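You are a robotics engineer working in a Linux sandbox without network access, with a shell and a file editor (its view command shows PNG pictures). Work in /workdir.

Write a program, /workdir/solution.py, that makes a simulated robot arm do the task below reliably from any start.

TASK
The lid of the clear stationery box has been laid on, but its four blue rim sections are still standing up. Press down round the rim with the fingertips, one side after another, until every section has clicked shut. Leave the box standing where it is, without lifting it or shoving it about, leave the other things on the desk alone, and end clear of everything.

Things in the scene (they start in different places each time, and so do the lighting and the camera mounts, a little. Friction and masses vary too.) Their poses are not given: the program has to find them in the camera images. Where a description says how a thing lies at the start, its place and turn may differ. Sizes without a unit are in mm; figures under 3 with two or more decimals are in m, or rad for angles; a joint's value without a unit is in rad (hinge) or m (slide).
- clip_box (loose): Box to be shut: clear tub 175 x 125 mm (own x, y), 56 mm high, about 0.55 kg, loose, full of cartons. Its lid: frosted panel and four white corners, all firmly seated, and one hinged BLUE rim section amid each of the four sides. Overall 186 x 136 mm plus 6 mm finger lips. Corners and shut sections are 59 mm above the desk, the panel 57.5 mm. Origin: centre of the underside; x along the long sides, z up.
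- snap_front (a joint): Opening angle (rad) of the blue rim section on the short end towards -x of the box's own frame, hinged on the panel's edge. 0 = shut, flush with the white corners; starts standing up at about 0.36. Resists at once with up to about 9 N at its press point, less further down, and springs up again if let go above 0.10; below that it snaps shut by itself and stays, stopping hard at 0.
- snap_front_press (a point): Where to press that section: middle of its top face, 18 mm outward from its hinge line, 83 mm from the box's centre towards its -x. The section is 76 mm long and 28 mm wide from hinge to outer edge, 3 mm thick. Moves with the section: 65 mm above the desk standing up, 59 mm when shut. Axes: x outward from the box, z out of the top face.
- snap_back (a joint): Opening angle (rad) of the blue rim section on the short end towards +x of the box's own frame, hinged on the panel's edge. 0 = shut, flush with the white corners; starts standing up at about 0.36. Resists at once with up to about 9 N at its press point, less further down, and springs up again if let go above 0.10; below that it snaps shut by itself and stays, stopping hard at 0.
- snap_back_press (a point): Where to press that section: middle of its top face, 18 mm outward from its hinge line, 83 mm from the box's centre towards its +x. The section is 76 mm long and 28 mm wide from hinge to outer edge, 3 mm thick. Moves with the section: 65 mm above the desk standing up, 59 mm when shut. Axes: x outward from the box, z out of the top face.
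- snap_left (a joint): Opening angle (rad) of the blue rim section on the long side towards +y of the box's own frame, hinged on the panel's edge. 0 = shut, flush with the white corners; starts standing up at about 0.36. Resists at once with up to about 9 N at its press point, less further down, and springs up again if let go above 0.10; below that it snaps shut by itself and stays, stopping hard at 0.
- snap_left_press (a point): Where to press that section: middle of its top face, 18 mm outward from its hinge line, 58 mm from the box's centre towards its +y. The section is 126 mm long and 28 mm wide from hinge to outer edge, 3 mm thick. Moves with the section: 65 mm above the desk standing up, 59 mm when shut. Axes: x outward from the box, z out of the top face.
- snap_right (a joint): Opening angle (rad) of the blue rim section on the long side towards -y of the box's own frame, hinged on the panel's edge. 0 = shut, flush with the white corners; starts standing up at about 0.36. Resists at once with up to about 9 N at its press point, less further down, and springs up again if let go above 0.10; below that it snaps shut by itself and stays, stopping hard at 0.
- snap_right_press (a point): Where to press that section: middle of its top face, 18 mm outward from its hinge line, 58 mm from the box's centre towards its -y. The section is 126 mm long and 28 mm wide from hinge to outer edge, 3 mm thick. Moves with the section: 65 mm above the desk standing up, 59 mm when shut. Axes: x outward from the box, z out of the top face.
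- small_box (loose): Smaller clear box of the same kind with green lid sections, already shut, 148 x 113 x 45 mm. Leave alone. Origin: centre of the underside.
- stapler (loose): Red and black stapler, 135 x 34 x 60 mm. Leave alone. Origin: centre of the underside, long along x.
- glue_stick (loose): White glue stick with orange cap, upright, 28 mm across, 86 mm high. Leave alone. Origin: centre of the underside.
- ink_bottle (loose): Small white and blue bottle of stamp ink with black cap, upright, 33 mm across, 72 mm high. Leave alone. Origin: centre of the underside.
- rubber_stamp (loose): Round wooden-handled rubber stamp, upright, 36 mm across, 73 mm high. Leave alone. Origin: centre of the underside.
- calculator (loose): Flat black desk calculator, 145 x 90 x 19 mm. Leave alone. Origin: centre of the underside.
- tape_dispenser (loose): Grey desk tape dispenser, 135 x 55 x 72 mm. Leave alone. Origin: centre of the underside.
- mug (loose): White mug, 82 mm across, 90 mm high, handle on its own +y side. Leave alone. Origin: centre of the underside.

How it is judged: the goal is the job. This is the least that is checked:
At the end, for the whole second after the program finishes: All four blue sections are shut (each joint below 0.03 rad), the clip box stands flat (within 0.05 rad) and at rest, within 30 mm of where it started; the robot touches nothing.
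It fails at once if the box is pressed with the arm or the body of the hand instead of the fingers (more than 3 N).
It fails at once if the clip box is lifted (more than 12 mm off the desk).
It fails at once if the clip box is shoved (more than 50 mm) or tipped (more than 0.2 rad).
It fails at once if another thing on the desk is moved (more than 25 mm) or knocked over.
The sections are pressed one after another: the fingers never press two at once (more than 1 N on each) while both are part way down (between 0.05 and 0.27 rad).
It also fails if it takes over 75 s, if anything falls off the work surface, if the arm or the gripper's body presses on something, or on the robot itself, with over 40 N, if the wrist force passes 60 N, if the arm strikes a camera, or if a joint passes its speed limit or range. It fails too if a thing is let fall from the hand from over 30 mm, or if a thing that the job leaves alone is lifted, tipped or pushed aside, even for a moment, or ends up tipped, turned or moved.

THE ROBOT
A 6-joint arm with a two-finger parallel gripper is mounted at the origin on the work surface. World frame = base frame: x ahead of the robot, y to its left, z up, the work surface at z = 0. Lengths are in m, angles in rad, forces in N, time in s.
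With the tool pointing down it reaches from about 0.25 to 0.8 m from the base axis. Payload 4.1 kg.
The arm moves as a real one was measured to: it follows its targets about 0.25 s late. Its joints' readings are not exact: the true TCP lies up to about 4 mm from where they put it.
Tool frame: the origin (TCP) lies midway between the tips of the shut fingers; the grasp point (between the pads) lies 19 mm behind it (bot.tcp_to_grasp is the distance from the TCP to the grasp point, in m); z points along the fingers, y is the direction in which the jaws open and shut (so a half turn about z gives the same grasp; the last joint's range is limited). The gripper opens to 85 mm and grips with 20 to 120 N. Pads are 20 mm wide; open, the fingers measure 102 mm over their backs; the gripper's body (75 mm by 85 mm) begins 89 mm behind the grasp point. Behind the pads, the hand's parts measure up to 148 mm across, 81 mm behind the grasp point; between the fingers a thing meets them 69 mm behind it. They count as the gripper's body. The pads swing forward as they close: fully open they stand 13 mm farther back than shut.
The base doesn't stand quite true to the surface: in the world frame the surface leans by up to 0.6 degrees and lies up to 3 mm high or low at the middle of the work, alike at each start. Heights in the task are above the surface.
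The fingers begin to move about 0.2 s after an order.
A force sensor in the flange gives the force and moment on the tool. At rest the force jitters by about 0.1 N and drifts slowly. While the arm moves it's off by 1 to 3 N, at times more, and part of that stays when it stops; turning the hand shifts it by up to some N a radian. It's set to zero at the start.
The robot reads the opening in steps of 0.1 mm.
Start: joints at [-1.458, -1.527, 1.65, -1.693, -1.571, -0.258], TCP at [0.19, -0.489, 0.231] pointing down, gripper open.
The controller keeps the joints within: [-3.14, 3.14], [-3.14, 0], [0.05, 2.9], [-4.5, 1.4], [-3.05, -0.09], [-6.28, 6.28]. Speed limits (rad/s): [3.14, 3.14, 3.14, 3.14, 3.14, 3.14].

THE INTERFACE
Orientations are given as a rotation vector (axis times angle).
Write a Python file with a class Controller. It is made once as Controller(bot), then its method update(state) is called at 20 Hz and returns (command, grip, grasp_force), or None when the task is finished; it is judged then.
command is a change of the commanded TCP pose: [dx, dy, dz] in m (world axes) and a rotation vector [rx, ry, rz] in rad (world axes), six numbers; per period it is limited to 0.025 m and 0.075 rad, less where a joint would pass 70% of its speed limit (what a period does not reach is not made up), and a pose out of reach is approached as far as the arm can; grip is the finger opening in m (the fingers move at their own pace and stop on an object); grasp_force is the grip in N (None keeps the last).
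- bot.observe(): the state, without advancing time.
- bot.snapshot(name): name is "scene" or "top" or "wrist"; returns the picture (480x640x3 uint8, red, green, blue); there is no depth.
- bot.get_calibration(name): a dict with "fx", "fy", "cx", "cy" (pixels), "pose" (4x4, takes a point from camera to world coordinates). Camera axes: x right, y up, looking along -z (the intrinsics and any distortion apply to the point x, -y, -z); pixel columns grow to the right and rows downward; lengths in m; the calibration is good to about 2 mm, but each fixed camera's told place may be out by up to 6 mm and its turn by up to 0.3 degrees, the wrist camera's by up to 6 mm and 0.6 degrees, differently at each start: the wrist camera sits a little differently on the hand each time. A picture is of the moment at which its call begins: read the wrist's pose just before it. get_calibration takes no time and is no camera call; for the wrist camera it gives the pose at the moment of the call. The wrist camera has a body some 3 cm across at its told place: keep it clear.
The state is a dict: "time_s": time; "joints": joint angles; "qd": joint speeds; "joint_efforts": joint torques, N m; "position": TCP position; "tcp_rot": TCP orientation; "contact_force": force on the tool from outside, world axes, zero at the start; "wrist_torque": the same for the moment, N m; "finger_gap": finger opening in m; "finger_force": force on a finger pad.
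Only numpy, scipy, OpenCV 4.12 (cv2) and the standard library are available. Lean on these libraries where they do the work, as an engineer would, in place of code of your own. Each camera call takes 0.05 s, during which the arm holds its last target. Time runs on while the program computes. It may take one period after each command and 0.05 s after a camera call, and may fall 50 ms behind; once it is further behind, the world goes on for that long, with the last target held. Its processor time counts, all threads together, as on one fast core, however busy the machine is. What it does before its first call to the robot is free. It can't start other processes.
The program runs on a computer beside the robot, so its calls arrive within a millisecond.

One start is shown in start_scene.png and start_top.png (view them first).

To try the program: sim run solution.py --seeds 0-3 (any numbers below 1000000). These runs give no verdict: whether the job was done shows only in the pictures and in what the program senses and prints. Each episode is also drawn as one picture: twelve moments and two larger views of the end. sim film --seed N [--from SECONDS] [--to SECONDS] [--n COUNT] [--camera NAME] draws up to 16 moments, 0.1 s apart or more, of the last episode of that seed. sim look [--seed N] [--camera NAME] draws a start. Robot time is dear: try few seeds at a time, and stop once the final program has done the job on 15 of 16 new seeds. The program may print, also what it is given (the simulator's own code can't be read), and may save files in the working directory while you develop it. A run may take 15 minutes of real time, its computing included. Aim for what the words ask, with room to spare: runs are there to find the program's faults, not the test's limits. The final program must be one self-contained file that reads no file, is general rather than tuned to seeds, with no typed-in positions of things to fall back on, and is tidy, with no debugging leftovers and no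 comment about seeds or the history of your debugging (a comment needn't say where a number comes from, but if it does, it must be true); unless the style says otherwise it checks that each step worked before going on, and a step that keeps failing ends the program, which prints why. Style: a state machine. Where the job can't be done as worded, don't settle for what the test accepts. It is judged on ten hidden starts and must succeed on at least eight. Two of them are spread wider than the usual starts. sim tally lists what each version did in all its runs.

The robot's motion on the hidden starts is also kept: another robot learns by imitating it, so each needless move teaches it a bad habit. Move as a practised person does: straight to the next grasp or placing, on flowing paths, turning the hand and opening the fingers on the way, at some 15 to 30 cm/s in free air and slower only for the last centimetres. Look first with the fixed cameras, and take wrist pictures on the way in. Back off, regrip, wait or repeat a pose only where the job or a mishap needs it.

View /workdir/start_scene.png

View /workdir/start_top.png

```bash
cd /workdir; ls -la; sim --help; sim run --help; sim look --help; sim film --help; nproc; python3 -V
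```

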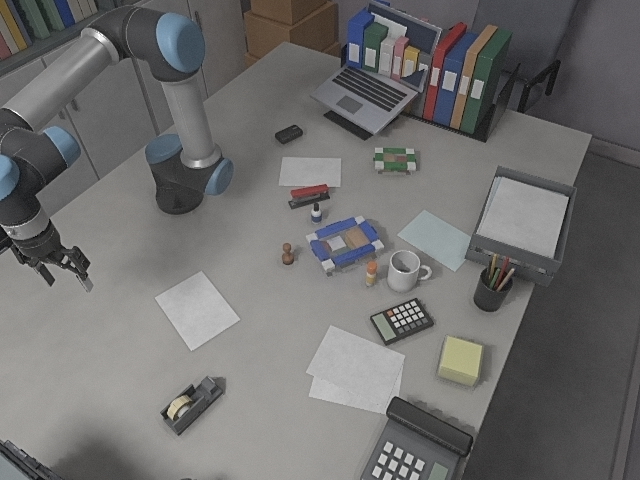

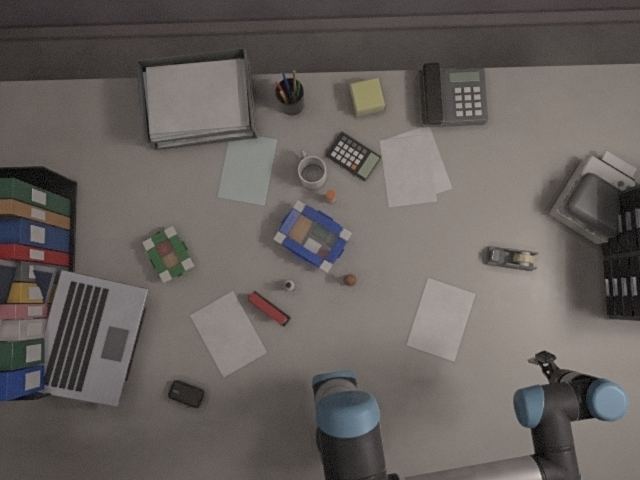

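```text
total 828
drwxr-xr-x  3 agent agent   4096 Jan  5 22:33 .
drwxr-xr-x 23 root  root    4096 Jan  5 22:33 ..
drwxr-xr-x  2 agent agent   4096 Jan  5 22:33 pics
-rw-r--r--  1 agent agent 428372 Jan  1  1970 start_scene.png
-rw-r--r--  1 agent agent 403968 Jan  1  1970 start_top.png
usage: sim [-h] {run,look,film,tally} ...

positional arguments:
  {run,look,film,tally}

options:
  -h, --help            show this help message and exit
usage: sim run [-h] [--seeds SEEDS] [--film] program

positional arguments:
  program

options:
  -h, --help     show this help message and exit
  --seeds SEEDS
  --film
usage: sim look [-h] [--seed SEED] [--camera CAMERA]

options:
  -h, --help       show this help message and exit
  --seed SEED
  --camera CAMERA
usage: sim film [-h] [--seed SEED] [--from START] [--to STOP] [--n N]
                [--camera CAMERA]

options:
  -h, --help       show this help message and exit
  --seed SEED
  --from START
  --to STOP
  --n N
  --camera CAMERA
4
Python 3.13.15
```

```bash
cd /workdir; for s in 1 2 3; do sim look --seed $s --camera top; done; sim look --seed 1 --camera wrist; ls pics
cat > probe.py <<'E'
import numpy as np, cv2, pickle, time
class Controller:
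    def __init__(s,bot):
        s.bot=bot
    def update(s,st):
        d={'st':st}
        for n in ['top','scene','wrist']:
            c=s.bot.get_calibration(n); d[n]=(c,s.bot.snapshot(n)); print(n,c)
        print(st, s.bot.tcp_to_grasp)
        pickle.dump(d,open('data/p_%d.pkl'%(time.time()*1000),'wb'))
        return None
E
mkdir -p data; sim run probe.py --seeds 0; ls data
```

```text
picture: /workdir/pics/look_1.png
picture: /workdir/pics/look_2.png
picture: /workdir/pics/look_3.png
picture: /workdir/pics/look_4.png
look_1.png
look_2.png
look_3.png
look_4.png
seed 0: ran (1.45 s)
  peaks (forces smoothed over 0.04 s; joint_speed as a share of its limit): {'wrist_N': 0.02, 'joint_speed': 0.0}
  printed:
    top {'fx': 550.6336657995367, 'fy': 550.6336657995367, 'cx': 318.5883721086162, 'cy': 243.63085405303428, 'pose': array([[-0.00735389,  0.9945611 , -0.10389489,  0.3839537 ],
           [-0.99996473, -0.00689254,  0.00479883,  0.0354334 ],
           [ 0.00405663,  0.10392652,  0.99457671,  1.61952384],
           [ 0.        ,  0.        ,  0.        ,  1.        ]])}
    scene {'fx': 488.3660594433523, 'fy': 488.3660594433523, 'cx': 327.45000275692644, 'cy': 230.33804759946773, 'pose': array([[ 0.85631981, -0.40123464,  0.32515711,  1.00017963],
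           [ 0.51644171,  0.66274025, -0.54227606, -0.73651409],
           [ 0.00208524,  0.63228643,  0.77473191,  1.17914467],
           [ 0.        ,  0.        ,  0.        ,  1.        ]])}
    wrist {'fx': 408.8500414014822, 'fy': 408.8500414014822, 'cx': 319.54201956007586, 'cy': 234.77849966072745, 'pose': array([[-9.31725973e-01,  3.54058526e-01,  8.08039081e-02,
             2.03155422e-01],
           [-3.63161403e-01, -9.07931989e-01, -2.09220694e-01,
            -5.53536188e-01],
           [-7.11917367e-04, -2.24281215e-01,  9.74524207e-01,
             4.19448926e-01],
           [ 0.00000000e+00,  0.00000000e+00,  0.00000000e+00,
             1.00000000e+00]])}
    {'time_s': 0.0, 'joints': array([-1.458096, -1.527096,  1.649604, -1.6932  , -1.5708  , -0.258108]), 'qd': array([ 0.00017852, -0.00024468, -0.0017455 , -0.00025304, -0.00102082,
           -0.00025084]), 'joint_efforts': array([-1.35269708e-02, -2.50802164e+01, -2.29276426e+01, -2.52532211e+00,
           -7.56054144e-03,  7.42534363e-03]), 'position': array([ 0.19023406, -0.48930667,  0.23115472]), 'tcp_rot': array([-2.59281578e+00,  1.77381787e+00,  1.11517236e-04]), 'contact_force': array([0., 0., 0.]), 'wrist_torque': array([-8.94156686e-05, -1.25810702e-03,  7.61042023e-04]), 'finger_force': 0.0, 'finger_gap': 0.08539999999999999} 0.0188
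1 run
p_1799188468723.pkl
```

```bash
cd /workdir; python3 -c "
import cv2,numpy as np
a=[cv2.imread(f'pics/look_{i}.png') for i in (1,2,3,4)]
print([x.shape for x in a])
cv2.imwrite('m.png',np.vstack([np.hstack(a[:2]),np.hstack(a[2:])]))"; ls pics
```

View /workdir/m.png

```text
[(480, 640, 3), (480, 640, 3), (480, 640, 3), (480, 640, 3)]
look_1.png
look_2.png
look_3.png
look_4.png
```

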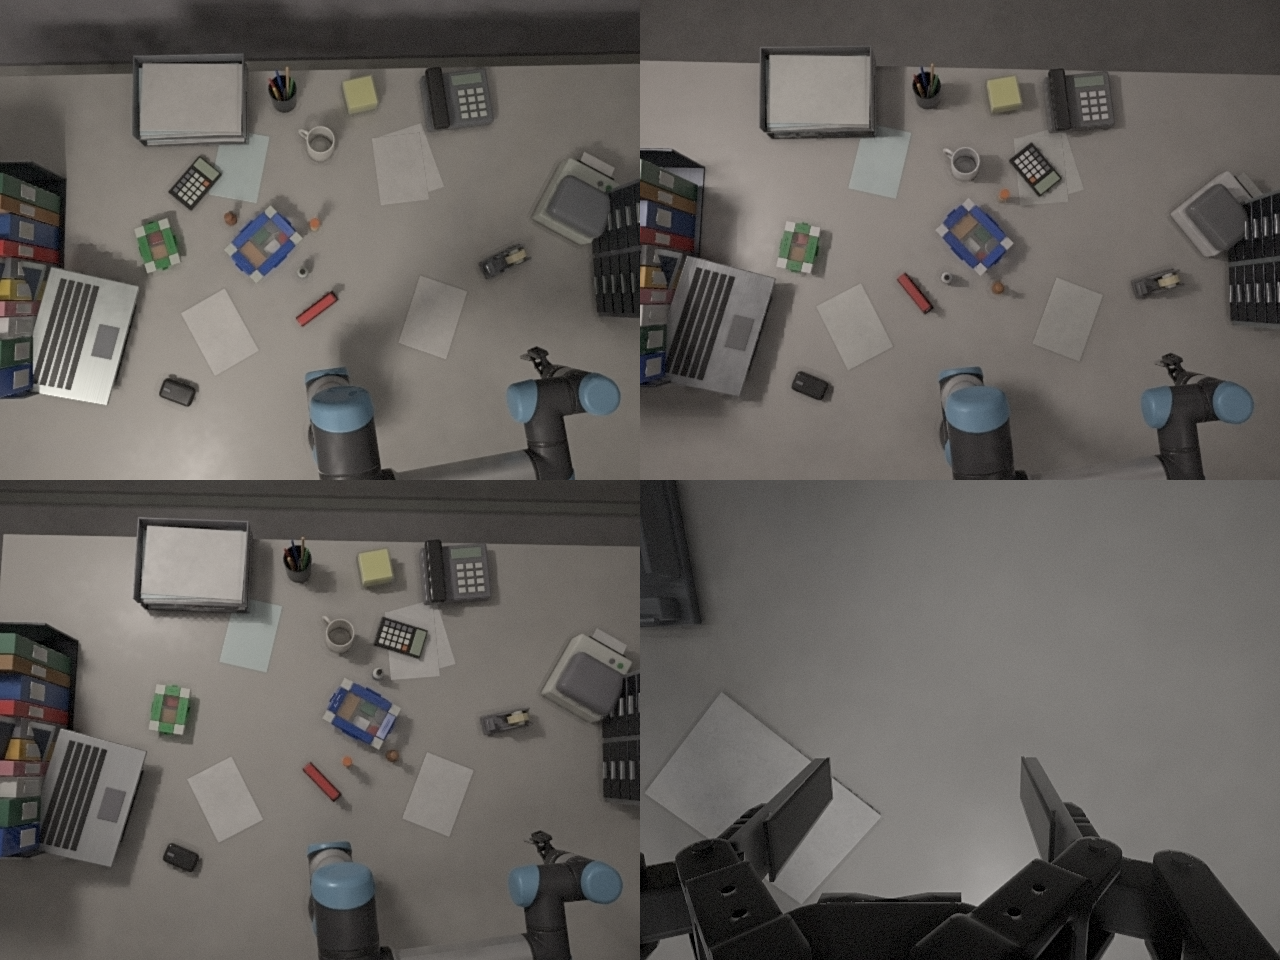

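```bash
cd /workdir; for s in 4 5 6 7 8 9 10 11 12 13 14 15; do sim look --seed $s --camera top; done >/dev/null; python3 -c "
import cv2,numpy as np,pickle,glob
from scipy.spatial.transform import Rotation as R
d=pickle.load(open(glob.glob('data/p_*')[0],'rb'))
a=cv2.resize(d['top'][1][180:290,255:375,::-1],None,fx=6,fy=6,interpolation=cv2.INTER_CUBIC)
b=cv2.resize(d['scene'][1][190:300,285:405,::-1],None,fx=6,fy=6,interpolation=cv2.INTER_CUBIC)
cv2.imwrite('m.png',np.hstack([a,b]))
T=np.eye(4);T[:3,:3]=R.from_rotvec(d['st']['tcp_rot']).as_matrix();T[:3,3]=d['st']['position']
print(T.round(3));print((np.linalg.inv(T)@d['wrist'][0]['pose']).round(4))
a=[cv2.resize(cv2.imread(f'pics/look_{i}.png')[120:330,200:440],None,fx=1.7,fy=1.7) for i in range(5,17)]
cv2.imwrite('m2.png',np.vstack([np.hstack(a[i:i+4]) for i in (0,4,8)]))
"
```

View /workdir/m.png

View /workdir/m2.png

```text
[[ 0.362 -0.932 -0.     0.19 ]
 [-0.932 -0.362  0.    -0.489]
 [-0.    -0.    -1.     0.231]
 [ 0.     0.     0.     1.   ]]
[[ 9.000e-04  9.745e-01  2.242e-01  6.450e-02]
 [ 1.000e+00 -1.000e-03  5.000e-04  1.120e-02]
 [ 7.000e-04  2.242e-01 -9.745e-01 -1.883e-01]
 [ 0.000e+00  0.000e+00  0.000e+00  1.000e+00]]
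```

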